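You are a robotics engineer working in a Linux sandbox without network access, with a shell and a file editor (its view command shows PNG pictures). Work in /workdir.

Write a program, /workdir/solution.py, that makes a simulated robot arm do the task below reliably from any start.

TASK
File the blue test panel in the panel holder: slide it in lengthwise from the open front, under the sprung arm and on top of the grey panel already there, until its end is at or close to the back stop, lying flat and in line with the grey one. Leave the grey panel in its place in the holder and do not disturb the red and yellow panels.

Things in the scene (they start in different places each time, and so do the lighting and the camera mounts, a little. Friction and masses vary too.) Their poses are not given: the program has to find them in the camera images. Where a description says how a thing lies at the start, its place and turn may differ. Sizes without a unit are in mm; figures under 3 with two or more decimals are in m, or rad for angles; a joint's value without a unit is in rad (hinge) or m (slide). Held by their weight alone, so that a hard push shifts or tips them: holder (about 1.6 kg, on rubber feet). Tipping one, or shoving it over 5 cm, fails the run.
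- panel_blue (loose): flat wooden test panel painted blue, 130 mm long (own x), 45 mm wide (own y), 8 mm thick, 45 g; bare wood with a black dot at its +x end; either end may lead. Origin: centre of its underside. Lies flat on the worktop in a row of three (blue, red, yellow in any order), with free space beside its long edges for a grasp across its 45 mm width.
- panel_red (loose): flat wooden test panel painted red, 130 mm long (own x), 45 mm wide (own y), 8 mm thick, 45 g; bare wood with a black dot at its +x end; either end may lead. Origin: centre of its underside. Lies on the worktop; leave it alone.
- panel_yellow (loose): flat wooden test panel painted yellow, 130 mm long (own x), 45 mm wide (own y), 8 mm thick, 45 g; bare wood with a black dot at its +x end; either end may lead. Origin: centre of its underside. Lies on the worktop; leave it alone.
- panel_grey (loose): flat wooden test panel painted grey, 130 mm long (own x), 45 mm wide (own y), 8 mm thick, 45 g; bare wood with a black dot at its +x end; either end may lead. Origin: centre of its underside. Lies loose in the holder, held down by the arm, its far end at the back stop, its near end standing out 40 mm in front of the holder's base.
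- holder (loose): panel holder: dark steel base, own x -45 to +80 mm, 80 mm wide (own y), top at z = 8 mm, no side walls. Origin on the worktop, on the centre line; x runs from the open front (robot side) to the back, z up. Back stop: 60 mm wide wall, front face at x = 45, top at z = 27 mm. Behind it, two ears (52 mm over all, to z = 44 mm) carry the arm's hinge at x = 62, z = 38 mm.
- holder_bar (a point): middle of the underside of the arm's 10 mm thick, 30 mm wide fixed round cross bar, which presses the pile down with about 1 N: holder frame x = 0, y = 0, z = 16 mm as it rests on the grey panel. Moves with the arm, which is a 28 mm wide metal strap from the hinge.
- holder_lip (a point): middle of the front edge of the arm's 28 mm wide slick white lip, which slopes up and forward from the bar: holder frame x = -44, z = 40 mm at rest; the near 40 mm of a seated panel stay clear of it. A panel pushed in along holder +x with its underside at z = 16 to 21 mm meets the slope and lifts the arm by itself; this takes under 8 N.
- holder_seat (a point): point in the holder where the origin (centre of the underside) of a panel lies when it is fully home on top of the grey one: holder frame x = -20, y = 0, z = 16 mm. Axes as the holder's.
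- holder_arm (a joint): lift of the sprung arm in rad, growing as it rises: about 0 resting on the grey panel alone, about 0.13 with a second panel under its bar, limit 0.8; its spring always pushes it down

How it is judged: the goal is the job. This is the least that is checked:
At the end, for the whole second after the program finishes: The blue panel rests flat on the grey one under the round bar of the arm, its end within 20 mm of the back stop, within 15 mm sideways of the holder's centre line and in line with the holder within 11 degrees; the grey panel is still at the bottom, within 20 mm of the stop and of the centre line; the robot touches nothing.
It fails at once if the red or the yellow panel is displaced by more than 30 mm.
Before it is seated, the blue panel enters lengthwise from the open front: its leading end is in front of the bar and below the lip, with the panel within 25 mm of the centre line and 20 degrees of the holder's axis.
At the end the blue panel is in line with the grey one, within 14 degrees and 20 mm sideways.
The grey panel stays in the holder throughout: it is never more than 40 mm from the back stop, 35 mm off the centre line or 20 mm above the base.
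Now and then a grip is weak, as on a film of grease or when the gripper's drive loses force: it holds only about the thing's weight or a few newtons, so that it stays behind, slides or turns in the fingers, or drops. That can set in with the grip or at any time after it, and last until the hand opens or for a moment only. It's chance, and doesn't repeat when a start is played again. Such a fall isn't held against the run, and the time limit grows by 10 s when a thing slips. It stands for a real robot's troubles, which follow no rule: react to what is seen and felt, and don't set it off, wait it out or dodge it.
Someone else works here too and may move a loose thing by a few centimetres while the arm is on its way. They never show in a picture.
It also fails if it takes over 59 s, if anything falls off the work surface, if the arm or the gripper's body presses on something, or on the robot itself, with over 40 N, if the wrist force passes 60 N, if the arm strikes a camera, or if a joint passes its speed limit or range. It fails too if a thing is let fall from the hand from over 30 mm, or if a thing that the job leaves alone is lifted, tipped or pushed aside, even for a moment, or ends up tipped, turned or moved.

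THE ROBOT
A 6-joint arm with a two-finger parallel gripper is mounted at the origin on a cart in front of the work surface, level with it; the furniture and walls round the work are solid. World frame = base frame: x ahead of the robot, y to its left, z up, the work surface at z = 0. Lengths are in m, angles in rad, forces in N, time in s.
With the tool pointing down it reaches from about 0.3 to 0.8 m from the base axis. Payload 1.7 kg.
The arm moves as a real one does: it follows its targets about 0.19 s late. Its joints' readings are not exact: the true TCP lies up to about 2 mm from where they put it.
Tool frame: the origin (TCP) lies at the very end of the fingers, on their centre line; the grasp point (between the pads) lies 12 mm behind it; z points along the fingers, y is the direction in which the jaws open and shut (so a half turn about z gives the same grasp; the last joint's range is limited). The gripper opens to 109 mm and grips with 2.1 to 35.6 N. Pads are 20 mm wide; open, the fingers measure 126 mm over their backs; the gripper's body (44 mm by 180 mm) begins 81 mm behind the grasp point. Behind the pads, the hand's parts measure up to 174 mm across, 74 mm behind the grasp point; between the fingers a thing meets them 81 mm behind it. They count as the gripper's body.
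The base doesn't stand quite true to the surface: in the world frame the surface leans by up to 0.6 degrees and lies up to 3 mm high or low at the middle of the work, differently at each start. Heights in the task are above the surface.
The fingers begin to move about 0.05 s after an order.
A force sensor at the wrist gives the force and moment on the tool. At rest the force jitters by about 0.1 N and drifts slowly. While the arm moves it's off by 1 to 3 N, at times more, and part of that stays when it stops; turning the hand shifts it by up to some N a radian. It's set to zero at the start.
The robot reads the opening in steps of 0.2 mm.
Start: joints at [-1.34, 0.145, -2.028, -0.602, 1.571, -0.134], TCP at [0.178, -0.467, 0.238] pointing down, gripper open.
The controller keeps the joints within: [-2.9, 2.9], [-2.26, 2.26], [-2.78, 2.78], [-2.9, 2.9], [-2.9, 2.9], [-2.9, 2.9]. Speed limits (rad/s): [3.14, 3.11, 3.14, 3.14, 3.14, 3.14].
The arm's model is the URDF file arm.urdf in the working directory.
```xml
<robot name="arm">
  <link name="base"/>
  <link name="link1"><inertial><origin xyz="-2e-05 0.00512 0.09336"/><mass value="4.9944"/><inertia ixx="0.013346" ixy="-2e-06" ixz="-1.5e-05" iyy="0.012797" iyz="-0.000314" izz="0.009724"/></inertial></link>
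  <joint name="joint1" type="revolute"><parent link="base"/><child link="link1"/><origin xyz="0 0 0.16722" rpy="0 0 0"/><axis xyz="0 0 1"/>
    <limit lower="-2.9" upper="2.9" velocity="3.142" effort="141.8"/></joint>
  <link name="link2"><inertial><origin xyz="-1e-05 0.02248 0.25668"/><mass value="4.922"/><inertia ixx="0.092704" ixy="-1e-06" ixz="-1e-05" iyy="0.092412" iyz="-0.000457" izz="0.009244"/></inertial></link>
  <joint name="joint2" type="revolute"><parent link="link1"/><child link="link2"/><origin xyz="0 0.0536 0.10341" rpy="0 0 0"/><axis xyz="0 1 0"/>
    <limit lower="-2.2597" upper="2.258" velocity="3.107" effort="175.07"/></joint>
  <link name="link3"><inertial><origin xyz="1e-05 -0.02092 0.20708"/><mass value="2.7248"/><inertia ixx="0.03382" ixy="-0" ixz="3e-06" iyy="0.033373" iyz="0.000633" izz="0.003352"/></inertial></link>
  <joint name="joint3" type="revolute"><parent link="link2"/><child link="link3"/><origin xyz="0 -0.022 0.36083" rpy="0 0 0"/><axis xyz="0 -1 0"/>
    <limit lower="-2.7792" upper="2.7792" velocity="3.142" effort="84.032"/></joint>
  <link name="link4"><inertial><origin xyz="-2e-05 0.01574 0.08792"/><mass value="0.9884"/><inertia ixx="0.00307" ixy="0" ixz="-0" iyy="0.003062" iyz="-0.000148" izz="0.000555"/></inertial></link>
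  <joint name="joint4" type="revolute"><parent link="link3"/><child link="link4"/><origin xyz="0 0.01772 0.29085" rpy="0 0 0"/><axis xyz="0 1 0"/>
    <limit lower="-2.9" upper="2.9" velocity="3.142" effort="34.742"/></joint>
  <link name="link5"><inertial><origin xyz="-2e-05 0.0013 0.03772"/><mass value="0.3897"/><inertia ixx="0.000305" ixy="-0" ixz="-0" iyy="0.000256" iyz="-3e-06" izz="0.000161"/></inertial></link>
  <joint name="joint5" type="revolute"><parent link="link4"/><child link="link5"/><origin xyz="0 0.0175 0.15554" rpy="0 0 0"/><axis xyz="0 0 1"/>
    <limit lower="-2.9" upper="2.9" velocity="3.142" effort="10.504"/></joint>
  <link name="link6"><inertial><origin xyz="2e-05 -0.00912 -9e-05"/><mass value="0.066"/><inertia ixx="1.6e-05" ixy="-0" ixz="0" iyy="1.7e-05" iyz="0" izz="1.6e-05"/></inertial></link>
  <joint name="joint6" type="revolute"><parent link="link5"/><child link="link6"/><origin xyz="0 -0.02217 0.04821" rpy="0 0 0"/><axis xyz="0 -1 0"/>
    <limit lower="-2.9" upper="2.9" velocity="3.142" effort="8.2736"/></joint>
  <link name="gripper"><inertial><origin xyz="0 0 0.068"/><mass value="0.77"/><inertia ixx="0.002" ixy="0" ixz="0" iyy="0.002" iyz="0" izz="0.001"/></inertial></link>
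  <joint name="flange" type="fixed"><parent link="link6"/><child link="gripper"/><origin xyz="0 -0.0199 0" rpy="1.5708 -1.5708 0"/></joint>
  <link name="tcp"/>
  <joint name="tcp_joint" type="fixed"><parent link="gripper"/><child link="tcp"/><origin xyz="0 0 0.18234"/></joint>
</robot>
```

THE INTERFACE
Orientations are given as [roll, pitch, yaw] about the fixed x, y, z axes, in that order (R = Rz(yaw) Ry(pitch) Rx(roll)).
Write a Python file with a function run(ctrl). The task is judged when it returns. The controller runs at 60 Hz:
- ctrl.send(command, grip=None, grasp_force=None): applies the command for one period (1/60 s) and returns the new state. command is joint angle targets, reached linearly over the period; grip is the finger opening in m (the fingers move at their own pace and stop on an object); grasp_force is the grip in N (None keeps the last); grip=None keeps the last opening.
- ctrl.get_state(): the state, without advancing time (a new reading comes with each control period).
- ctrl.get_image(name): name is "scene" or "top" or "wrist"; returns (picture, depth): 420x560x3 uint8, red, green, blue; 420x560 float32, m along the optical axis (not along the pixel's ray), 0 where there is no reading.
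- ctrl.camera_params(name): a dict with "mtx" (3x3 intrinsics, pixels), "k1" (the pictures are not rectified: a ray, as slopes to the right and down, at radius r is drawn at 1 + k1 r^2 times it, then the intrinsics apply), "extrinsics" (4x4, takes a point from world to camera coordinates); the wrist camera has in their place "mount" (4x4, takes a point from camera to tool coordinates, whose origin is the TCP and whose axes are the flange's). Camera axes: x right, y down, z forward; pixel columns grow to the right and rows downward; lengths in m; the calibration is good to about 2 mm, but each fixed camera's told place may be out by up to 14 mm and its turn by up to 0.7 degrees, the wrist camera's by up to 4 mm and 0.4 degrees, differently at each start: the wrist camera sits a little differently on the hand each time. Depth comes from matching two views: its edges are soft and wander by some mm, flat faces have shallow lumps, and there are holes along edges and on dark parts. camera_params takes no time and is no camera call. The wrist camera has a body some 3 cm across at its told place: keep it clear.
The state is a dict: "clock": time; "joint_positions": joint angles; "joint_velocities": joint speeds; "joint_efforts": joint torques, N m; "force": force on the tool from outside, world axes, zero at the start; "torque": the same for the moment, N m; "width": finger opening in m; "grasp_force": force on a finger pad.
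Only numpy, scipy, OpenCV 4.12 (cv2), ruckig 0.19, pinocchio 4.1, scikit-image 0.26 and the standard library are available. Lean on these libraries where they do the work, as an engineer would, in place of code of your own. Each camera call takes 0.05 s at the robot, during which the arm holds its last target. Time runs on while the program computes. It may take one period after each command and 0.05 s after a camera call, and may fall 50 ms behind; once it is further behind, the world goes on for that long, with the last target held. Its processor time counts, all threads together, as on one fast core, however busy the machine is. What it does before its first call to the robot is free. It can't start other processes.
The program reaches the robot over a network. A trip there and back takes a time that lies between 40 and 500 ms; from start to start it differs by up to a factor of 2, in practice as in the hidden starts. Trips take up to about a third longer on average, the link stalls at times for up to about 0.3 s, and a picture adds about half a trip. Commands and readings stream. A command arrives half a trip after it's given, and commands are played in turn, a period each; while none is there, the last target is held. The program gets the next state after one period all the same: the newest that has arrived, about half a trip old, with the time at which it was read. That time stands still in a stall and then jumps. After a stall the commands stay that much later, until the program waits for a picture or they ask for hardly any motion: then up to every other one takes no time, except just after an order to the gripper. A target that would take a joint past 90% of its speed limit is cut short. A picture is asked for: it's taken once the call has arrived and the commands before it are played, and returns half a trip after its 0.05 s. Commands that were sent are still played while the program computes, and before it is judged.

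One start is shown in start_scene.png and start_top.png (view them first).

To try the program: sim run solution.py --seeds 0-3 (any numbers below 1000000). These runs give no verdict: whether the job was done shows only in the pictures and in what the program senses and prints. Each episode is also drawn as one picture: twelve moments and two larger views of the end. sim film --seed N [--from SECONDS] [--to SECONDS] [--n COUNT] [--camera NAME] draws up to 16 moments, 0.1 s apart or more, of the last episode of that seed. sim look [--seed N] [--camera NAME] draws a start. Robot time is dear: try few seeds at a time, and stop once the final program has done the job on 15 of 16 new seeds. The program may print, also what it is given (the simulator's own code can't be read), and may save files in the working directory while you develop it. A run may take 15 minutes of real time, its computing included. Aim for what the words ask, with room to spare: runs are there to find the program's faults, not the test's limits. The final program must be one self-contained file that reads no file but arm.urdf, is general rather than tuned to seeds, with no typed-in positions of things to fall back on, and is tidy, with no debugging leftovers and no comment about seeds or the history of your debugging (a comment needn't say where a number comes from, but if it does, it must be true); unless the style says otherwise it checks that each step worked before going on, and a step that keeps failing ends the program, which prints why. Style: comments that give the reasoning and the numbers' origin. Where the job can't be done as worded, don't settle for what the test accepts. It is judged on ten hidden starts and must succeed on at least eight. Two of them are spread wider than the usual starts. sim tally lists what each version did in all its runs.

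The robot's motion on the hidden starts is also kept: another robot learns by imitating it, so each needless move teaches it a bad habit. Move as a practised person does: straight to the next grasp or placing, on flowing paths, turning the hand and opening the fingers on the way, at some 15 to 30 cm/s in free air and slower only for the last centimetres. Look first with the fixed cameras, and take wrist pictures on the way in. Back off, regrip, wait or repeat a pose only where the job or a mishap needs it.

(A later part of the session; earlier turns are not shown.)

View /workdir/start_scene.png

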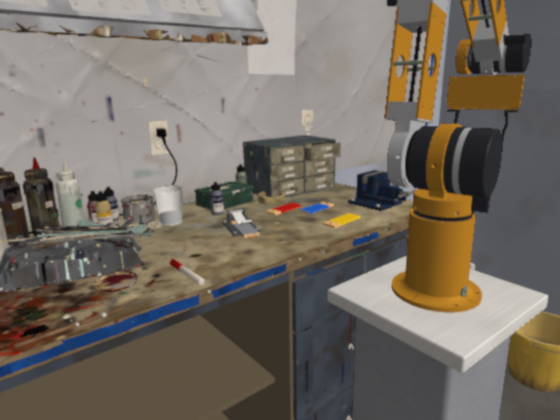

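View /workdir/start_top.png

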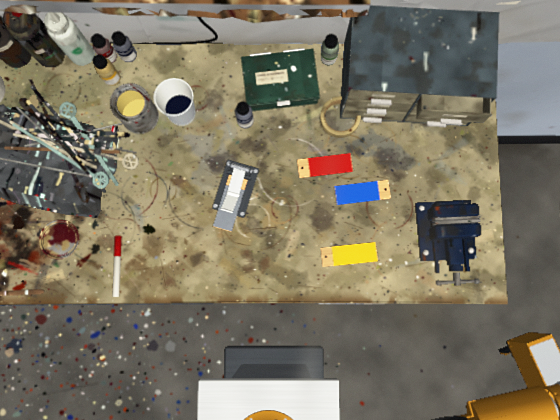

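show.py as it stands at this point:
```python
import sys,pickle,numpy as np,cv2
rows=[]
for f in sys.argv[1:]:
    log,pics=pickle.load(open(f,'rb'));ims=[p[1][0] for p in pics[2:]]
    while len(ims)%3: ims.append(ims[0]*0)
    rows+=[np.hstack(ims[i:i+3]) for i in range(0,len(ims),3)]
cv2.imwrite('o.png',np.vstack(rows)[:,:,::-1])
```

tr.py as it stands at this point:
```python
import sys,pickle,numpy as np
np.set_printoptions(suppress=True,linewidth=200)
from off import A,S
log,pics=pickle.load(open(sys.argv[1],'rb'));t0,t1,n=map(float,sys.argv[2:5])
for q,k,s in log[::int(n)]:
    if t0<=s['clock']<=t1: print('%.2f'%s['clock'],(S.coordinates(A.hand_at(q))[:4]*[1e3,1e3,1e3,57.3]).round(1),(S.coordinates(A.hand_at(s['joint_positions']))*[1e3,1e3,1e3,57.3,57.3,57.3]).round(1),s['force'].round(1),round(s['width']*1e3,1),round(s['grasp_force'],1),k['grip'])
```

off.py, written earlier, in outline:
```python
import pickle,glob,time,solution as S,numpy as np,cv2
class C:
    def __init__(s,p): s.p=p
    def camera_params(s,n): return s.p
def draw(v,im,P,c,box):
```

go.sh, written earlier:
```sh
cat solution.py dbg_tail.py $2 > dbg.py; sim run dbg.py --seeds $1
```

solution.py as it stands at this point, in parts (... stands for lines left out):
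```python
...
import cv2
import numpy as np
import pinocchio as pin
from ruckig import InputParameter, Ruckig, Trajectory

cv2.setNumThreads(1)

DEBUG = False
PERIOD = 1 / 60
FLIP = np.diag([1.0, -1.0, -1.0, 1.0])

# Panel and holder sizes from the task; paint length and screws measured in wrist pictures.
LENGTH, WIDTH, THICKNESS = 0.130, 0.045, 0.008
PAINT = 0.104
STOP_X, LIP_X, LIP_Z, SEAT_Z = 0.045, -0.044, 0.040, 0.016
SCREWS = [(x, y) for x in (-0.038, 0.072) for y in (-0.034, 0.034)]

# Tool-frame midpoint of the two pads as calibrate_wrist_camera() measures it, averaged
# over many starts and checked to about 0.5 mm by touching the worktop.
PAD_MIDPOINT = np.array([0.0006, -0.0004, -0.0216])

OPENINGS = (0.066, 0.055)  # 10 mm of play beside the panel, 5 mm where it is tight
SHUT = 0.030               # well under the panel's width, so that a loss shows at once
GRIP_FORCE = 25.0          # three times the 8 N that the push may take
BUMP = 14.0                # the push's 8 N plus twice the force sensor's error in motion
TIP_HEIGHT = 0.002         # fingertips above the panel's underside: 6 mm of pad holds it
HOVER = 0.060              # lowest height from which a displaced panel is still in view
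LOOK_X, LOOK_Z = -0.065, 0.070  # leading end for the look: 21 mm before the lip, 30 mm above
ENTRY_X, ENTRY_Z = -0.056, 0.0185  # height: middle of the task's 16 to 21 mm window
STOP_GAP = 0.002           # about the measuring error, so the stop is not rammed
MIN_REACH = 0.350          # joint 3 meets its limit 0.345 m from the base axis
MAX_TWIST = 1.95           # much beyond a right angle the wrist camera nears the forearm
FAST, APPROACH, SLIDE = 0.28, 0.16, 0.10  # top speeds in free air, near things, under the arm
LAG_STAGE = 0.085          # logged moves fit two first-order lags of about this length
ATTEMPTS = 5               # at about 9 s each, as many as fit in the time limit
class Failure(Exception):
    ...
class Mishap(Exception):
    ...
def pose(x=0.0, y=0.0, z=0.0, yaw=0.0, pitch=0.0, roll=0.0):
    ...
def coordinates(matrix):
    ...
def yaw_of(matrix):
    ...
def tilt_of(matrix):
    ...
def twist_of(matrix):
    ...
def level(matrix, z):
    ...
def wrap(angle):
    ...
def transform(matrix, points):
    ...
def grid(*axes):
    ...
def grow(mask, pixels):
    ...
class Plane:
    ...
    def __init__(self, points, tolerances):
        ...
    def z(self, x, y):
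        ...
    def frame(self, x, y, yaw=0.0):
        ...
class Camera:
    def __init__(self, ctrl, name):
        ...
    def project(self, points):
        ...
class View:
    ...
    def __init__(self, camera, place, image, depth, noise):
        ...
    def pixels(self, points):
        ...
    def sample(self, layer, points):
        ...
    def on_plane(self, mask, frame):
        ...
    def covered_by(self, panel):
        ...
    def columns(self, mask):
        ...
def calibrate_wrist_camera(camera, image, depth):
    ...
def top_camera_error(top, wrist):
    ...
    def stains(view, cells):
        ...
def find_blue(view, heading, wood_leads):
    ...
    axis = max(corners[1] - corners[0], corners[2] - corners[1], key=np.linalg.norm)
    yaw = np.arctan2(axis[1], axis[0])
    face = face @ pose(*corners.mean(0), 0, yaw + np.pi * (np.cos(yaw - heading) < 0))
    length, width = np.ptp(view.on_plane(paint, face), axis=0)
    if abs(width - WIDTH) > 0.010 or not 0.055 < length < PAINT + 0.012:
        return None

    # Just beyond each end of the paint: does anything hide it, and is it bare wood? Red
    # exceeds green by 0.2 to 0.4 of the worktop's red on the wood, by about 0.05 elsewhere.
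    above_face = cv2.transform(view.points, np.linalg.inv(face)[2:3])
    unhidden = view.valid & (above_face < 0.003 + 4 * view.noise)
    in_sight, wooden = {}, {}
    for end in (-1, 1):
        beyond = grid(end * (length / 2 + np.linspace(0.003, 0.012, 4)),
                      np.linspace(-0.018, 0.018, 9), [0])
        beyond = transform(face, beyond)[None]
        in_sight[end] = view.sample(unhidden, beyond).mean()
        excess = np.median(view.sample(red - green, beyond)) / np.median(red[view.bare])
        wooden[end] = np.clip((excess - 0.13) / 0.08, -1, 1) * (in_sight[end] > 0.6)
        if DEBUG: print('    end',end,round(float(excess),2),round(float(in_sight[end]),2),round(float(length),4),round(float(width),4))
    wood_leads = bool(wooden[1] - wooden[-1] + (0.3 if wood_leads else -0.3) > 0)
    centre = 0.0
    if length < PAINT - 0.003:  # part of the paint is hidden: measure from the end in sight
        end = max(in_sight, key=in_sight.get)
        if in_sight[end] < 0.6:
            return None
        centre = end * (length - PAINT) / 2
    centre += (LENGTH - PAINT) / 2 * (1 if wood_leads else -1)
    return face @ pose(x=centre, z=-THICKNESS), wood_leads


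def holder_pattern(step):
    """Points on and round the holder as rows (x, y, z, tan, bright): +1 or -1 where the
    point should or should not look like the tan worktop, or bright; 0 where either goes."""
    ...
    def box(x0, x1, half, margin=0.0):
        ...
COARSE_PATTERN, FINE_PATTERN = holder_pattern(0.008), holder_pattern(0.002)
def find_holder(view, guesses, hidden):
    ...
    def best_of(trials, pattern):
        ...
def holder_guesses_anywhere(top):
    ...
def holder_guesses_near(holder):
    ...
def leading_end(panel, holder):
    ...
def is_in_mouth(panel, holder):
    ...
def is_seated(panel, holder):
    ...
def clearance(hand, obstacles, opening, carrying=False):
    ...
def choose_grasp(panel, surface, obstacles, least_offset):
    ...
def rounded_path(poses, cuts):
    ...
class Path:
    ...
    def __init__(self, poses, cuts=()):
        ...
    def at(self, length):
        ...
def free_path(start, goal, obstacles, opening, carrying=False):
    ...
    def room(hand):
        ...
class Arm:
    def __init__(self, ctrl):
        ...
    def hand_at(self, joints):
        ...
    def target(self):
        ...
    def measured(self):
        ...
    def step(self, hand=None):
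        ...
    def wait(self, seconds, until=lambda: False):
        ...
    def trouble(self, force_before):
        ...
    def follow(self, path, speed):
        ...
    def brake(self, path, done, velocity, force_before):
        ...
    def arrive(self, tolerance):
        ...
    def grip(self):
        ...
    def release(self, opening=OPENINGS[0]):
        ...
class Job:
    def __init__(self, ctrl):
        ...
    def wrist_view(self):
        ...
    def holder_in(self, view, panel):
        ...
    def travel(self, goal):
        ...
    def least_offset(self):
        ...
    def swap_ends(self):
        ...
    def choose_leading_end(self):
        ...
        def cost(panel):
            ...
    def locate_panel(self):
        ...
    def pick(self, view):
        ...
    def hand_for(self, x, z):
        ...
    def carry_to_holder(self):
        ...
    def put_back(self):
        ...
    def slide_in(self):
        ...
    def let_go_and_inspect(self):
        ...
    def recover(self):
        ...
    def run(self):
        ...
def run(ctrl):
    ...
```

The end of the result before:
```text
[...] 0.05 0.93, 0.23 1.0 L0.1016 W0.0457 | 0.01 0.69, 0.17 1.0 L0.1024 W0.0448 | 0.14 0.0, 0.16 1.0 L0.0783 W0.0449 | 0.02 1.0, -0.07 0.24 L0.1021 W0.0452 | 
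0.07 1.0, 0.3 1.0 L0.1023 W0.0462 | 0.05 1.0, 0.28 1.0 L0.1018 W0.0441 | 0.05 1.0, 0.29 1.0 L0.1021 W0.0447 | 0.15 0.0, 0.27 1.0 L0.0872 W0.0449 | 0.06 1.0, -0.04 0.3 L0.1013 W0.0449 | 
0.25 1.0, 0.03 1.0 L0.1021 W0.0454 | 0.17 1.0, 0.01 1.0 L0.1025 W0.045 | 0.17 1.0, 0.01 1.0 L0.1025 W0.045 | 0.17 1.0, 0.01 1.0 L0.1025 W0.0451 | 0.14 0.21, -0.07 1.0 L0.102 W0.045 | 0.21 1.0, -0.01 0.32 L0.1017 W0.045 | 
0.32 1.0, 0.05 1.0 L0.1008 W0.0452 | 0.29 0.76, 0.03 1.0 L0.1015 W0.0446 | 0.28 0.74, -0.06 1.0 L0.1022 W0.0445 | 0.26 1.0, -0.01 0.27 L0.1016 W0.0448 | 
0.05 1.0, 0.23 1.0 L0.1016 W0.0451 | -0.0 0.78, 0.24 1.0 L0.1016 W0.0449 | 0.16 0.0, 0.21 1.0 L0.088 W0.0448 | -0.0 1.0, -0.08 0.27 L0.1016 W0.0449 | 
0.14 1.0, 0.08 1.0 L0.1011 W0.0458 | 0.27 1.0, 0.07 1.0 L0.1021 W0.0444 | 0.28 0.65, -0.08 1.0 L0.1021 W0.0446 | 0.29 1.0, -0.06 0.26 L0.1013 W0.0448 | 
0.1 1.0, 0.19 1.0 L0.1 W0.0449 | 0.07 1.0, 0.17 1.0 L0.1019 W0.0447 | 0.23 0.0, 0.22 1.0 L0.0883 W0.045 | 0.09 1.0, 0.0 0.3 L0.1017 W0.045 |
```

```bash
cd /workdir; python - <<'E'
s=open('solution.py').read()
def R(a,b):
    global s
    assert s.count(a)==1,a; s=s.replace(a,b)
R("DEBUG = False\n","")
a=s.index("    # Just beyond each end of the paint");b=s.index("    wood_leads = bool(")
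s=s[:a]+'''    # Just beyond each end of the paint: does anything hide it, and is it bare wood? Wood is
    # level with the face, not 8 mm lower, and its red exceeds its green by 0.15 to 0.35 of
    # the worktop's red, against less than 0.1 elsewhere.
    above_face = cv2.transform(view.points, np.linalg.inv(face)[2:3])
    unhidden = view.valid & (above_face < 0.003 + 4 * view.noise)
    in_sight, wooden = {}, {}
    for end in (-1, 1):
        beyond = grid(end * (length / 2 + np.linspace(0.003, 0.012, 4)),
                      np.linspace(-0.018, 0.018, 9), [0])
        beyond = transform(face, beyond)[None]
        in_sight[end] = view.sample(unhidden, beyond).mean()
        excess = np.median(view.sample(red - green, beyond)) / np.median(red[view.bare])
        step = np.median(view.sample(above_face, beyond)) + THICKNESS / 2
        votes = np.clip([(excess - 0.12) / 0.08, step / (5 * view.noise)], -1, 1)
        wooden[end] = votes.sum() * (in_sight[end] > 0.6)
'''+s[b:]
R("PAINT = 0.104\n","PAINT, PAINT_OFFSET = 0.102, 0.0125  # its length, and its middle's distance from the panel's\n")
R("centre += (LENGTH - PAINT) / 2 * (1 if wood_leads else -1)","centre += PAINT_OFFSET if wood_leads else -PAINT_OFFSET")
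open('solution.py','w').write(s)
E
cat > f_drop.py <<'E'

# drop mid-carry, a given share of the way
_carry=Job.carry_to_holder; _send=_P.send; FAULT={'n':0}
def carry(self):
    if not FAULT['n']:
        FAULT['n']=1; FAULT['arm']=self.arm; a=self.arm.target[1,3]; b=self.hand_for(LOOK_X,LOOK_Z)[1,3]; FAULT['y']=a+SHARE*(b-a)
    return _carry(self)
Job.carry_to_holder=carry
def send(s,q,**k):
    if FAULT['n']==1 and FAULT['arm'].target[1,3]>FAULT['y']: FAULT['n']=2; FAULT['t']=8
    if FAULT['n']==2:
        k['grip']=.049; FAULT['t']-=1
        if FAULT['t']==0: FAULT['n']=3
    return _send(s,q,**k)
_P.send=send
SHARE=.85
E
cat > f_slide.py <<'E'

# fingers go slack in the slide; holder belief 35 mm off
_slide=Job.slide_in; _send=_P.send; FAULT={'n':0}; _carry=Job.carry_to_holder
def carry(self):
    if not FAULT['n']: self.holder=self.holder@pose(*[(-.03,.018,0,.15),(.03,-.018,0,-.15)][int(self.holder[0,3]>.58)])
    return _carry(self)
Job.carry_to_holder=carry
def slide(self):
    if not FAULT['n']: FAULT['n']=1; FAULT['j']=self
    r=_slide(self); FAULT['n']=3; return r
Job.slide_in=slide
def send(s,q,**k):
    if FAULT['n']==1:
        j=FAULT['j']
        if leading_end(j.arm.target@j.in_hand,j.holder)[0]>X0: k['grip']=.0465
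    return _send(s,q,**k)
_P.send=send
X0=-.002
E
sh go.sh 2,5,9 f_slide.py | cut -c1-170; sh go.sh 0,3,6 f_drop.py | cut -c1-170
```

```text
seed 2: ran (16.7 s, 0.58 s of it while the program computed)
  peaks (forces smoothed over 0.04 s; joint_speed as a share of its limit): {'wrist_N': 6.35, 'joint_speed': 0.21}; upsets: ['panel_blue was moved 19 mm at 2.6 s']
  printed:
      locate_panel 0.00-3.56 dF=2.3 ([473.5, -100.6, 1.4, -23.5, -0.2, 0.0], False, 'holder', [599.4, 110.7, 0.0, -14.6])
      pick 3.56-4.89 dF=1.6 ([0.0, -0.0, -2.0], 0.04408, 25.0, 4.4)
      carry_to_holder 4.89-6.98 dF=5.3 ([-1.0, 0.2, -3.8, 0.1, -0.0, 0.0], [598.8, 113.2, 2.1, -13.9, -0.1, 0.1])
      slide_in 6.98-9.34 dF=2.6 
      let_go_and_inspect 9.34-10.92 dF=1.8 ([-80.1, 2.0, 16.3, 0.0, -0.0, 0.0], [595.8, 112.2, 2.0, -13.9, -0.0, 0.0])
    panel 60.1 mm from the stop, 2.0 mm off the centre line, turned 0.0 degrees
      pick 10.92-12.49 dF=1.5 ([0.0, 0.0, -2.0], 0.04465, 25.3, 21.2)
      slide_in 12.49-13.63 dF=5.3 
      let_go_and_inspect 13.63-15.23 dF=2.4 ([-22.9, 0.1, 16.3, -0.1, 0.0, 0.0], [595.8, 112.2, 1.7, -13.9, -0.0, 0.0])
    panel 2.9 mm from the stop, 0.0 mm off the centre line, turned -0.1 degrees
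    done: the blue panel is filed
    data/r_213720831.pkl
seed 5: ran (17.22 s, 0.52 s of it while the program computed)
  peaks (forces smoothed over 0.04 s; joint_speed as a share of its limit): {'wrist_N': 5.69, 'joint_speed': 0.27}
  printed:
      locate_panel 0.00-3.55 dF=2.8 ([397.7, -226.6, -1.2, 13.7, -0.1, 0.1], True, 'holder', [567.6, 109.6, 0.0, -8.2])
      pick 3.55-4.86 dF=1.6 ([-0.0, 0.0, -2.0], 0.04522, 0.3, 1.9)
      carry_to_holder 4.86-7.32 dF=6.2 ([-1.6, 0.6, -2.4, -0.3, 0.1, 0.2], [564.4, 112.2, 1.3, -7.4, -0.0, 0.2])
      slide_in 7.32-9.64 dF=2.2 
      let_go_and_inspect 9.64-11.26 dF=1.6 ([-79.5, 0.8, 16.4, -0.3, 0.0, 0.0], [563.4, 112.2, 0.9, -7.0, 0.0, 0.3])
    panel 59.5 mm from the stop, 0.5 mm off the centre line, turned -0.3 degrees
      pick 11.26-12.87 dF=2.1 ([0.0, 0.0, -2.0], 0.04522, 0.2, 20.3)
      slide_in 12.87-14.03 dF=5.9 
      let_go_and_inspect 14.03-15.73 dF=2.8 ([-22.1, 0.9, 16.5, -0.2, 0.0, 0.0], [563.4, 112.2, 1.0, -7.0, -0.0, 0.3])
    panel 2.1 mm from the stop, 0.7 mm off the centre line, turned -0.2 degrees
    done: the blue panel is filed
    data/r_213721731.pkl
seed 9: ran (17.85 s, 0.56 s of it while the program computed)
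  peaks (forces smoothed over 0.04 s; joint_speed as a share of its limit): {'wrist_N': 6.01, 'joint_speed': 0.17}; upsets: ['panel_blue was moved 22 mm at 2.6 s']
  printed:
      locate_panel 0.00-3.55 dF=2.8 ([521.7, -222.3, 2.9, -64.8, -0.6, -0.5], False, 'holder', [631.2, 154.9, 0.0, 9.0])
      pick 3.55-4.93 dF=1.8 ([0.0, 0.0, -2.0], 0.04446, 25.5, 5.9)
      carry_to_holder 4.93-7.58 dF=5.3 ([-1.9, 0.5, -3.5, 0.0, -0.0, -0.4], [616.2, 156.8, 1.0, 10.6, 0.0, -0.5])
      slide_in 7.58-10.05 dF=1.8 
      let_go_and_inspect 10.05-11.75 dF=1.9 ([-84.3, -1.1, 16.4, 0.7, 0.0, 0.0], [624.2, 156.8, -0.7, 10.2, 0.3, -0.4])
    panel 64.3 mm from the stop, -0.3 mm off the centre line, turned 0.7 degrees
      pick 11.75-13.42 dF=1.9 ([0.0, -0.0, -2.0], 0.04446, 25.0, 19.1)
      slide_in 13.42-14.66 dF=7.6 
      let_go_and_inspect 14.66-16.38 dF=2.3 ([-22.9, -0.9, 16.4, 0.3, 0.0, -0.0], [625.2, 156.3, -0.6, 9.7, 0.2, -0.4])
    panel 2.9 mm from the stop, -0.5 mm off the centre line, turned 0.3 degrees
    done: the blue panel is filed
    data/r_213721054.pkl
seed 2 drawn, picture: /workdir/pics/film_47_2.png
seed 5 drawn, picture: /workdir/pics/film_47_5.png
seed 9 drawn, picture: /workdir/pics/film_47_9.png
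3 run
seed 0: ran (15.99 s, 0.53 s of it while the program computed)
  peaks (forces smoothed over 0.04 s; joint_speed as a share of its limit): {'wrist_N': 6.94, 'joint_speed': 0.35}
  printed:
      locate_panel 0.00-3.44 dF=2.9 ([620.0, -281.8, 5.0, -26.2, -0.2, 0.4], False, 'holder', [585.0, 60.2, 0.0, -17.2])
      pick 3.44-4.76 dF=2.0 ([-0.0, -0.0, -2.0], 0.04446, 25.4, 7.1)
    6.9 s: the panel slipped out of the fingers
      locate_panel 7.27-8.24 dF=1.4 ([489.6, 36.7, 10.3, -19.0, -4.2, 2.3], False, 'holder', [585.0, 60.2, 0.0, -17.2])
      pick 8.24-9.72 dF=1.8 ([35.0, 0.0, -2.0], 0.04446, 25.0, 10.9)
      carry_to_holder 9.72-11.06 dF=5.6 ([34.8, 0.3, -3.2, -0.5, -0.0, 0.4], [579.0, 60.7, 5.1, -16.8, -0.0, 0.5])
      slide_in 11.06-13.04 dF=7.5 
      let_go_and_inspect 13.04-14.55 dF=3.1 ([-23.9, 1.0, 16.5, -0.6, 0.0, 0.0], [578.5, 60.7, 3.7, -16.3, 0.1, 0.4])
    panel 4.0 mm from the stop, 0.3 mm off the centre line, turned -0.6 degrees
    done: the blue panel is filed
    data/r_213740201.pkl
seed 3: ran (20.32 s, 0.46 s of it while the program computed)
  peaks (forces smoothed over 0.04 s; joint_speed as a share of its limit): {'wrist_N': 6.89, 'joint_speed': 0.48}; upsets: ['panel_blue was moved 25 mm at 2.3 s']
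  printed:
      locate_panel 0.00-3.67 dF=2.7 ([448.7, -105.8, -2.4, -1.6, -0.6, 0.1], True, 'holder', [616.4, 33.2, 0.0, 3.0])
      pick 3.67-5.12 dF=1.4 ([0.0, 0.0, -2.0], 0.04446, 25.0, 0.7)
    6.9 s: the panel slipped out of the fingers
      locate_panel 7.40-8.23 dF=0.4 ([477.8, 9.7, 10.1, 0.4, -9.0, -0.1], True, 'holder', [616.4, 33.2, 0.0, 3.0])
      pick 8.23-9.76 dF=1.5 ([0.0, 0.0, -2.0], 0.04522, 0.4, 13.8)
    9.9 s: the panel slipped out of the fingers
      locate_panel 10.37-11.77 dF=1.6 ([477.0, -14.0, -2.5, -9.7, -0.1, 0.1], True, 'holder', [616.4, 33.2, 0.0, 3.0])
      pick 11.77-13.32 dF=1.8 ([0.0, 0.0, -2.0], 0.04446, 25.0, 0.6)
      carry_to_holder 13.32-14.83 dF=4.8 ([1.7, 0.6, -2.0, -0.0, -0.7, 0.0], [615.9, 33.7, 0.5, 3.4, -0.6, 0.1])
      slide_in 14.83-17.06 dF=5.0 
      let_go_and_inspect 17.06-18.82 dF=3.7 ([-22.2, 0.7, 16.6, 0.5, 0.0, -0.0], [613.4, 31.7, -1.7, 3.0, -0.4, 0.1])
    panel 2.2 mm from the stop, 1.3 mm off the centre line, turned 0.5 degrees
    done: the blue panel is filed
    data/r_213742260.pkl
seed 6: ran (16.32 s, 0.36 s of it while the program computed)
  peaks (forces smoothed over 0.04 s; joint_speed as a share of its limit): {'wrist_N': 5.55, 'joint_speed': 0.41}
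  printed:
      locate_panel 0.00-3.77 dF=2.7 ([478.4, -177.5, 3.7, 52.4, 0.5, 0.3], False, 'holder', [598.8, 103.3, 0.0, -3.9])
      pick 3.77-5.05 dF=1.1 ([0.0, 0.0, -2.0], 0.04522, 0.1, 6.7)
    7.0 s: the panel slipped out of the fingers
      locate_panel 7.36-8.28 dF=1.0 ([469.3, 61.6, 4.9, 0.7, 0.4, 0.0], False, 'holder', [598.8, 103.3, 0.0, -3.9])
      pick 8.28-9.70 dF=1.8 ([0.0, -0.0, -2.0], 0.04446, 25.0, 7.6)
      carry_to_holder 9.70-11.05 dF=4.0 ([0.6, 0.5, -2.5, -0.1, 0.3, -0.0], [601.8, 105.8, 3.9, -4.0, 0.4, 0.0])
      slide_in 11.05-13.19 dF=6.0 
      let_go_and_inspect 13.19-14.88 dF=4.1 ([-22.4, 1.7, 16.7, -0.4, 0.0, 0.0], [597.8, 105.8, 1.8, -3.6, 0.6, -0.0])
    panel 2.4 mm from the stop, 1.3 mm off the centre line, turned -0.4 degrees
    done: the blue panel is filed
    data/r_213740761.pkl
seed 0 drawn, picture: /workdir/pics/film_50_0.png
seed 3 drawn, picture: /workdir/pics/film_50_3.png
seed 6 drawn, picture: /workdir/pics/film_50_6.png
3 run
```

```bash
cd /workdir; python show.py data/r_213721054.pkl data/r_213742260.pkl; python tr.py data/r_213742260.pkl 9.1 10.4 3;  python tr.py data/r_213740201.pkl 9.1 10.4 3
```

View /workdir/o.png

```text
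9.12 [477.4   9.7  12.6   0.4] [483.7  15.6  61.4   1.5  -5.8  -0.3] [ 0.2 -0.5 -0.3] 65.9 0.0 0.066
9.18 [477.5   9.7  12.1   0.4] [481.6  13.3  53.7   1.1  -6.9  -0.3] [ 0.2 -0.3  0.5] 65.9 0.0 0.066
9.23 [477.5   9.7  12.1   0.4] [479.9  11.6  46.2   0.9  -7.6  -0.2] [-0.5  0.3 -0.5] 65.9 0.0 0.066
9.28 [477.5   9.7  12.1   0.4] [478.7  10.5  38.6   0.7  -8.   -0.2] [-0.9 -0.2 -0.1] 65.9 0.0 0.066
9.32 [477.5   9.7  12.1   0.4] [478.2   9.9  32.8   0.6  -8.2  -0.2] [-0.6 -1.3 -0.3] 65.9 0.0 0.066
9.37 [477.5   9.7  12.1   0.4] [477.5   9.6  27.6   0.5  -8.3  -0.2] [-0.7  0.1 -0.3] 65.9 0.0 0.03
9.41 [477.5   9.7  12.1   0.4] [476.5   9.5  22.9   0.5  -8.3  -0.2] [-0.9 -0.2 -0.2] 65.9 0.0 0.03
9.45 [477.5   9.7  12.1   0.4] [475.8   9.5  19.3   0.5  -8.3  -0.2] [-0.9 -0.5 -0.2] 65.9 0.0 0.03
9.53 [477.5   9.7  12.1   0.4] [476.1   9.5  15.6   0.5  -8.5  -0.1] [-0.4 -0.4 -0.1] 65.9 0.0 0.03
9.57 [477.5   9.7  12.1   0.4] [476.7   9.5  14.6   0.5  -8.7  -0.1] [-0.2 -0.2  0.1] 65.9 0.0 0.03
9.62 [477.5   9.7  12.1   0.4] [477.3   9.5  14.2   0.5  -8.8  -0.1] [-0.3  0.  -0.1] 63.5 0.0 0.03
9.67 [477.5   9.7  12.1   0.4] [477.6   9.5  14.    0.5  -8.9  -0.1] [-0.2 -0.1  0. ] 58.5 0.0 0.03
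9.72 [477.5   9.7  12.1   0.4] [477.9   9.6  13.9   0.5  -9.   -0.1] [-0.2 -0.1 -0.1] 51.5 0.0 0.03
9.76 [477.5   9.7  12.1   0.4] [478.    9.5  13.8   0.5  -9.   -0.1] [-0.2 -0.2  0.2] 45.2 0.4 0.03
9.80 [477.5   9.7  12.1   0.4] [478.1   9.7  13.8   0.5  -9.1  -0.1] [-3.   0.9  7. ] 41.2 16.2 0.03
9.85 [477.5   9.7  12.6   0.4] [478.4   9.7  13.9   0.5  -9.2  -0.1] [-0.7  0.4  3.8] 34.0 2.6 0.03
9.90 [477.5   9.7  12.9   0.4] [478.5   9.7  13.7   0.5  -9.2  -0.1] [-0.4  1.   3.6] 31.4 2.5 0.03
9.97 [477.5   9.7  12.9   0.4] [478.4   9.6  13.4   0.5  -9.1  -0.1] [-0.3 -0.9  3.4] 30.4 1.9 0.066
10.03 [477.5   9.7  12.9   0.4] [478.3   9.6  13.2   0.5  -9.1  -0.1] [-0.5 -0.9  4.9] 30.2 2.6 0.066
10.08 [477.5   9.7  12.9   0.4] [478.3   9.6  13.1   0.5  -9.1  -0.1] [-0.6 -1.   5.5] 30.0 2.9 0.066
10.12 [477.5   9.7  12.9   0.4] [478.3   9.6  13.1   0.5  -9.1  -0.1] [-0.6 -1.1  5.7] 30.0 3.0 0.066
10.17 [477.5   9.7  12.9   0.4] [478.3   9.6  13.1   0.5  -9.1  -0.1] [-0.5 -1.   5.7] 30.0 3.0 0.066
10.22 [477.5   9.7  12.9   0.4] [478.3   9.7  13.1   0.5  -9.1  -0.1] [-0.5  0.6  5.8] 30.6 2.8 0.066
10.28 [477.5   9.7  12.9   0.4] [478.3   9.7  13.1   0.5  -9.1  -0.1] [ 0.3 -0.   2. ] 35.3 1.1 0.066
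10.29 [477.5   9.7  12.9   0.4] [478.3   9.7  13.    0.5  -9.1  -0.1] [ 0.1 -0.7  2. ] 37.4 1.2 0.066
10.34 [477.5   9.7  12.9   0.4] [478.1   9.7  12.9   0.5  -9.1  -0.1] [-0.3 -0.2 -0. ] 44.7 0.0 0.066
10.37 [477.5   9.7  12.9   0.4] [477.9   9.8  12.6   0.5  -9.   -0.1] [-0.8  0.2 -0.5] 48.3 0.0 0.066
9.11 [456.3  48.   11.3 -19. ] [462.7  52.6  49.1 -18.8  -3.7   1.7] [-1.8 -0.6  0.3] 65.9 0.0 0.066
9.16 [456.4  48.   10.2 -19. ] [460.8  50.5  41.9 -18.9  -3.9   1.9] [-0.7 -0.4  0.3] 65.9 0.0 0.066
9.22 [456.4  48.    9.8 -19. ] [459.1  48.7  32.4 -19.   -4.    2. ] [-1.4 -0.5 -1.1] 65.9 0.0 0.066
9.28 [456.4  48.    9.8 -19. ] [458.5  48.   26.1 -19.   -4.    2. ] [-0.5 -0.3  0.2] 65.9 0.0 0.066
9.32 [456.4  48.    9.8 -19. ] [457.7  47.7  21.6 -19.   -4.    2. ] [-0.8 -0.3 -0.7] 65.9 0.0 0.066
9.38 [456.4  48.    9.8 -19. ] [456.6  47.6  16.7 -19.   -4.    2. ] [-0.9 -0.2 -0.3] 65.9 0.0 0.066
9.43 [456.4  48.    9.8 -19. ] [456.2  47.6  14.  -19.   -4.    2.1] [-0.9 -0.   0.2] 65.9 0.0 0.03
9.45 [456.4  48.    9.8 -19. ] [456.1  47.7  13.2 -19.   -4.    2.1] [-0.9 -0.1 -0. ] 65.9 0.0 0.03
9.53 [456.4  48.    9.8 -19. ] [456.1  47.8  11.8 -19.   -4.1   2.2] [-0.8 -0.1 -0.3] 65.9 0.0 0.03
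9.57 [456.4  48.    9.8 -19. ] [456.3  47.8  11.5 -19.   -4.2   2.2] [-0.7 -0.2 -0.2] 63.5 0.0 0.03
9.62 [456.4  48.    9.8 -19. ] [456.3  47.9  11.3 -19.   -4.2   2.2] [-0.6 -0.2  0.1] 58.5 0.0 0.03
9.67 [456.4  48.    9.8 -19. ] [456.4  47.9  11.1 -19.   -4.2   2.2] [-1.  -0.4  0.1] 51.5 0.0 0.03
9.72 [456.4  48.    9.8 -19. ] [456.4  47.9  10.9 -19.   -4.2   2.2] [-1.  -0.2  0.6] 44.5 25.0 0.03
9.78 [456.4  48.    9.8 -19. ] [456.4  47.9  10.8 -19.   -4.3   2.2] [-1.8 -0.3  2.6] 44.3 25.0 0.03
9.82 [456.4  48.   10.3 -19. ] [456.5  47.9  10.8 -19.   -4.3   2.3] [-2.1 -0.2  3.7] 44.3 25.0 0.03
9.88 [456.4  48.   11.7 -19. ] [456.7  48.   10.8 -19.   -4.3   2.3] [-2.3 -0.2  4.5] 44.3 25.0 0.03
9.93 [456.4  48.   14.3 -19. ] [456.9  48.   10.8 -19.   -4.3   2.3] [-2.5 -0.3  5.6] 44.3 25.0 0.03
9.97 [456.4  48.   18.6 -19. ] [456.9  48.   10.7 -19.   -4.3   2.3] [-3.1 -0.2  6.6] 44.3 25.0 0.03
10.03 [456.4  48.   24.5 -19. ] [457.   48.   10.7 -19.   -4.3   2.3] [-3.1 -0.3  6.5] 44.3 25.0 0.03
10.07 [456.3  48.2  32.1 -19. ] [457.   48.   10.7 -19.   -4.3   2.3] [-3.1 -0.4  6.8] 44.3 25.0 0.03
10.11 [455.6  49.6  41.  -19. ] [457.   48.   10.7 -19.   -4.3   2.3] [-3.2 -0.3  6.4] 44.3 25.0 0.03
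10.16 [454.   53.1  50.2 -18.9] [456.8  48.   10.9 -19.   -4.3   2.3] [-0.3  0.1  2. ] 44.3 25.0 0.03
10.21 [451.1  59.1  58.4 -18.7] [455.7  48.   11.  -19.   -3.9   2.2] [-1.3  0.1 -0.7] 44.3 25.0 0.03
10.28 [447.3  67.1  64.4 -18.5] [454.5  48.1  13.6 -19.   -3.3   2. ] [-1.7 -0.6 -1.1] 44.3 25.0 0.03
10.32 [443.1  75.9  68.3 -18.2] [454.4  47.8  17.9 -19.   -2.9   1.8] [-0.5 -0.3 -1.2] 44.3 25.0 0.03
10.37 [439.   84.4  70.5 -17.9] [454.4  47.5  22.8 -19.   -2.5   1.6] [-0.7 -1.2 -1.7] 44.3 25.0 0.03
```

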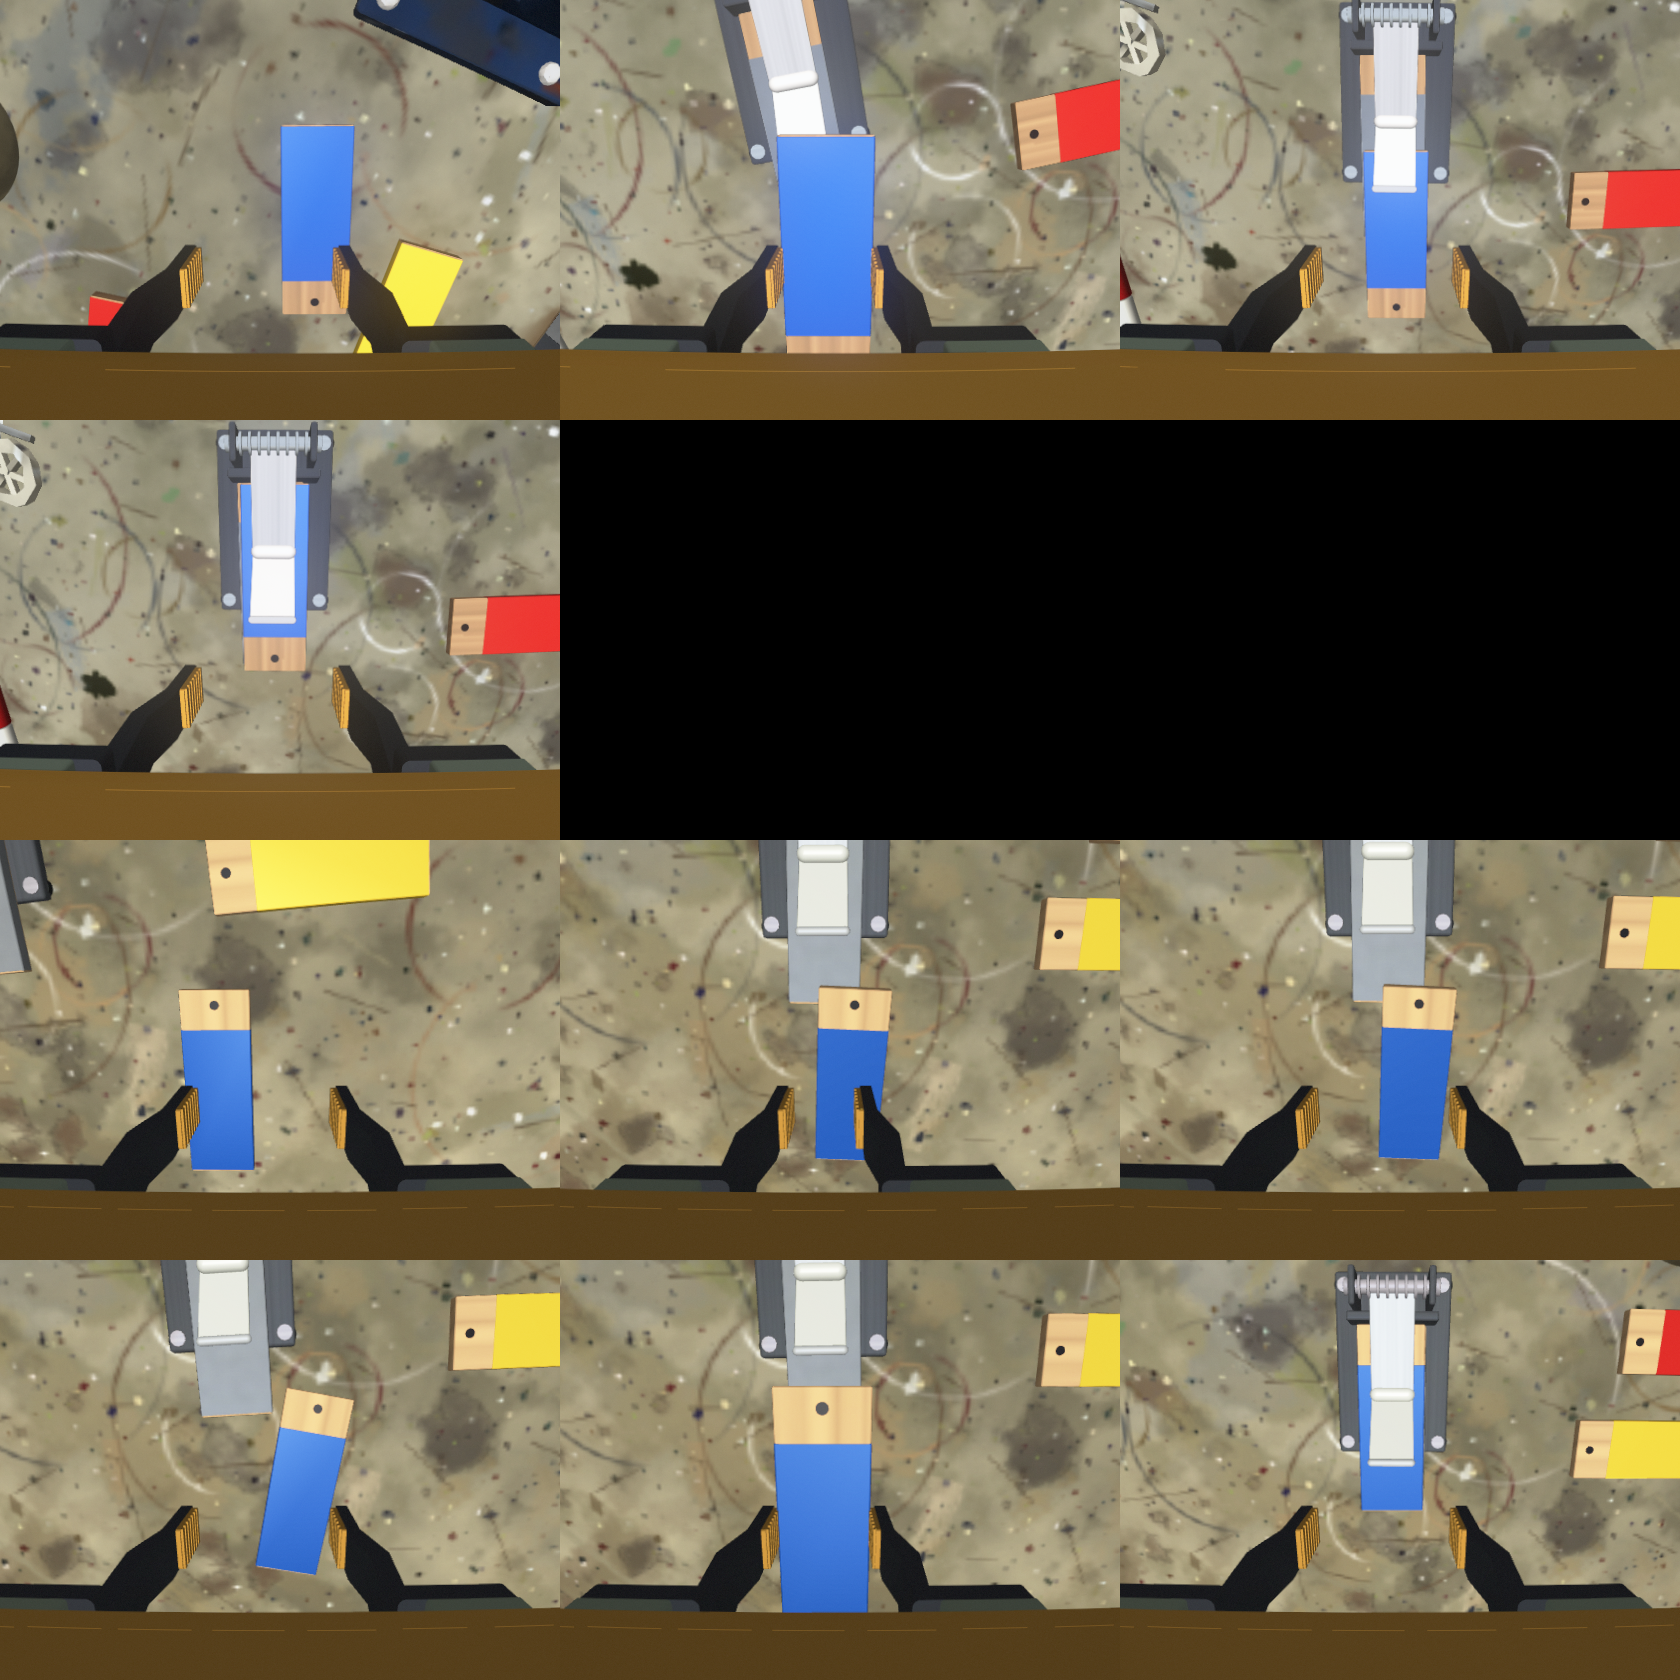

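```bash
cd /workdir; cat > an3.py <<'E'
import pickle,glob,sys,numpy as np
from off import *
np.set_printoptions(suppress=True,linewidth=200)
for f in sys.argv[1:]:
    log,pics=pickle.load(open(f,'rb'));print(f)
    w=S.Camera(C(pics[1][2]),'');M=S.calibrate_wrist_camera(w,*pics[1][1]);ref=None
    st=np.array([log[0][0]]*2);lag=[];b=1-np.exp(-1/60/.085)
    for q,_,_ in log: st[0]+=b*(q-st[0]);st[1]+=b*(st[0]-st[1]);lag.append(q-st[1])
    for p in pics[2:]:
        n=p[4];H0=A.hand_at(p[3]['joint_positions']);H=A.hand_at(p[3]['joint_positions']-.85*lag[n-1]);v=S.View(w,H@S.FLIP@M,*p[1],.0007);bl=S.find_blue(v,S.yaw_of(H),False)
        T=A.hand_at(log[n-1][0]);P=bl[0]
        print('hand',(H[:3,3]*1e3).round(1),'corr',((H-H0)[:3,3]*1e3).round(1),'read-target',((H0-T)[:3,3]*1e3).round(1),'table@(.5,0)',round(v.surface.z(.5,0)*1e3,1),'here',round(v.surface.z(*H[:2,3])*1e3,1),'panel above',round((P[2,3]-v.surface.z(*P[:2,3]))*1e3,1),'call',round(p[3]['clock']-log[n-1][2]['clock'],2))
E
python an3.py data/r_213742260.pkl data/r_213592902.pkl data/r_213590971.pkl data/r_213599997.pkl data/r_213720831.pkl data/r_213740761.pkl
```

```text
data/r_213742260.pkl
hand [ 460.4 -140.5   61.5] corr [-1.  -1.3  0.7] read-target [-0.8 -0.7  0.8] table@(.5,0) -1.7 here -2.3 panel above 0.0 call 0.4
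hand [485.8  23.4  72.2] corr [-0.5 -1.9 -0. ] read-target [-0.3 -1.   0.2] table@(.5,0) -1.9 here -2.0 panel above 9.2 call 0.41
hand [486.   26.6  74.5] corr [ 0.   0.1 -0.5] read-target [-0.3  1.  -1. ] table@(.5,0) 1.2 here 1.1 panel above 9.2 call 0.38
hand [478.5   8.1  69.7] corr [-0.  -0.  -1.7] read-target [-0.2 -1.5 -0.4] table@(.5,0) -2.4 here -2.5 panel above 0.0 call 0.41
hand [485.9  24.3  70.9] corr [-0.3 -1.3 -0.3] read-target [-0.4 -0.8 -0.8] table@(.5,0) -0.8 here -0.9 panel above 69.9 call 0.38
hand [549.7  29.7  98.6] corr [ 1.4  0.1 -1.2] read-target [ 1.2  0.7 -0.7] table@(.5,0) -2.5 here -2.1 panel above 16.6 call 0.34
data/r_213592902.pkl
hand [550.2 -64.   62.2] corr [-1.3 -1.5  0.6] read-target [-1.  -1.2  1.6] table@(.5,0) 3.7 here 3.7 panel above 0.0 call 0.23
hand [560.8 -58.   75.9] corr [-0.5  1.5 -0.1] read-target [-0.6  1.6 -0. ] table@(.5,0) 4.1 here 4.1 panel above -0.0 call 0.23
hand [563.5 -62.9  77.3] corr [-0.5  1.4 -0.2] read-target [0.2 0.5 1.6] table@(.5,0) 4.0 here 3.9 panel above 0.0 call 0.24
hand [460.5 247.8  72.6] corr [ 0.7 -1.9 -0. ] read-target [ 1.1 -2.4  0.6] table@(.5,0) 3.6 here 3.1 panel above 67.2 call 0.25
hand [518.7 237.3 100.8] corr [ 1.4 -0.3 -1.2] read-target [ 1.9 -0.9 -0.6] table@(.5,0) 3.3 here 2.4 panel above 16.5 call 0.22
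data/r_213590971.pkl
hand [ 428.7 -204.5   61.9] corr [-1.  -1.2  0.8] read-target [-1.2 -0.8  1.1] table@(.5,0) 1.3 here 0.8 panel above 0.0 call 0.39
hand [ 428.4 -193.1   75.9] corr [-0.3  1.9 -0.1] read-target [-0.3  1.2  0. ] table@(.5,0) 1.7 here 1.1 panel above 0.0 call 0.33
hand [371.  109.6  71.5] corr [ 0.4 -2.1 -0. ] read-target [ 0.1 -2.4 -0.5] table@(.5,0) 4.1 here 3.8 panel above 65.1 call 0.3
hand [436.9 102.8 102.6] corr [ 1.4 -0.2 -1.1] read-target [ 1.4 -0.6 -0.7] table@(.5,0) 2.2 here 2.7 panel above 16.5 call 0.38
data/r_213599997.pkl
hand [ 617.8 -252.6   63.2] corr [-0.4 -0.2  1.6] read-target [-0.7 -0.1  1.5] table@(.5,0) -2.0 here 1.2 panel above -0.0 call 0.27
hand [398.8  35.5  71.8] corr [ 1.3 -1.4 -0. ] read-target [ 1.2 -1.2 -0.1] table@(.5,0) -1.1 here -2.0 panel above 69.8 call 0.26
hand [461.5  19.6  97.3] corr [ 1.3 -0.4 -1.1] read-target [ 1.9 -1.4 -0.6] table@(.5,0) -2.7 here -3.0 panel above 16.6 call 0.26
data/r_213720831.pkl
hand [466.  -90.   61.4] corr [-1.  -1.4  0.7] read-target [-1.  -0.8  0.8] table@(.5,0) 1.4 here 1.3 panel above 0.0 call 0.28
hand [504.4 132.7  72.6] corr [-0.2 -2.  -0. ] read-target [ 0.2 -2.3  0.6] table@(.5,0) 1.9 here 2.0 panel above 66.8 call 0.39
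hand [538.5 127.4 100.6] corr [ 1.4 -0.3 -1.1] read-target [ 2.4 -1.2 -0.4] table@(.5,0) 1.9 here 2.0 panel above 16.3 call 0.28
hand [533.8 127.1 100.2] corr [ 1.4 -0.3 -1.2] read-target [ 1.6 -0.9 -0.7] table@(.5,0) 1.6 here 1.7 panel above 16.3 call 0.28
data/r_213740761.pkl
hand [ 475.2 -181.3   61.8] corr [-1.  -1.   0.6] read-target [-1.6 -0.6  1.2] table@(.5,0) 2.9 here 3.8 panel above -0.0 call 0.37
hand [471.8  91.5  75.3] corr [-0.1  1.2 -0.2] read-target [ 0.6  1.3 -0.5] table@(.5,0) 4.6 here 4.9 panel above -0.0 call 0.2
hand [468.9 108.3  70.7] corr [ 0.1 -1.8 -0.3] read-target [-0.3 -1.9 -1. ] table@(.5,0) 4.4 here 4.7 panel above 63.5 call 0.26
hand [536.4 109.5 102. ] corr [ 1.4 -0.1 -1.1] read-target [ 0.5 -0.3 -0.8] table@(.5,0) 2.8 here 2.4 panel above 16.7 call 0.38
```

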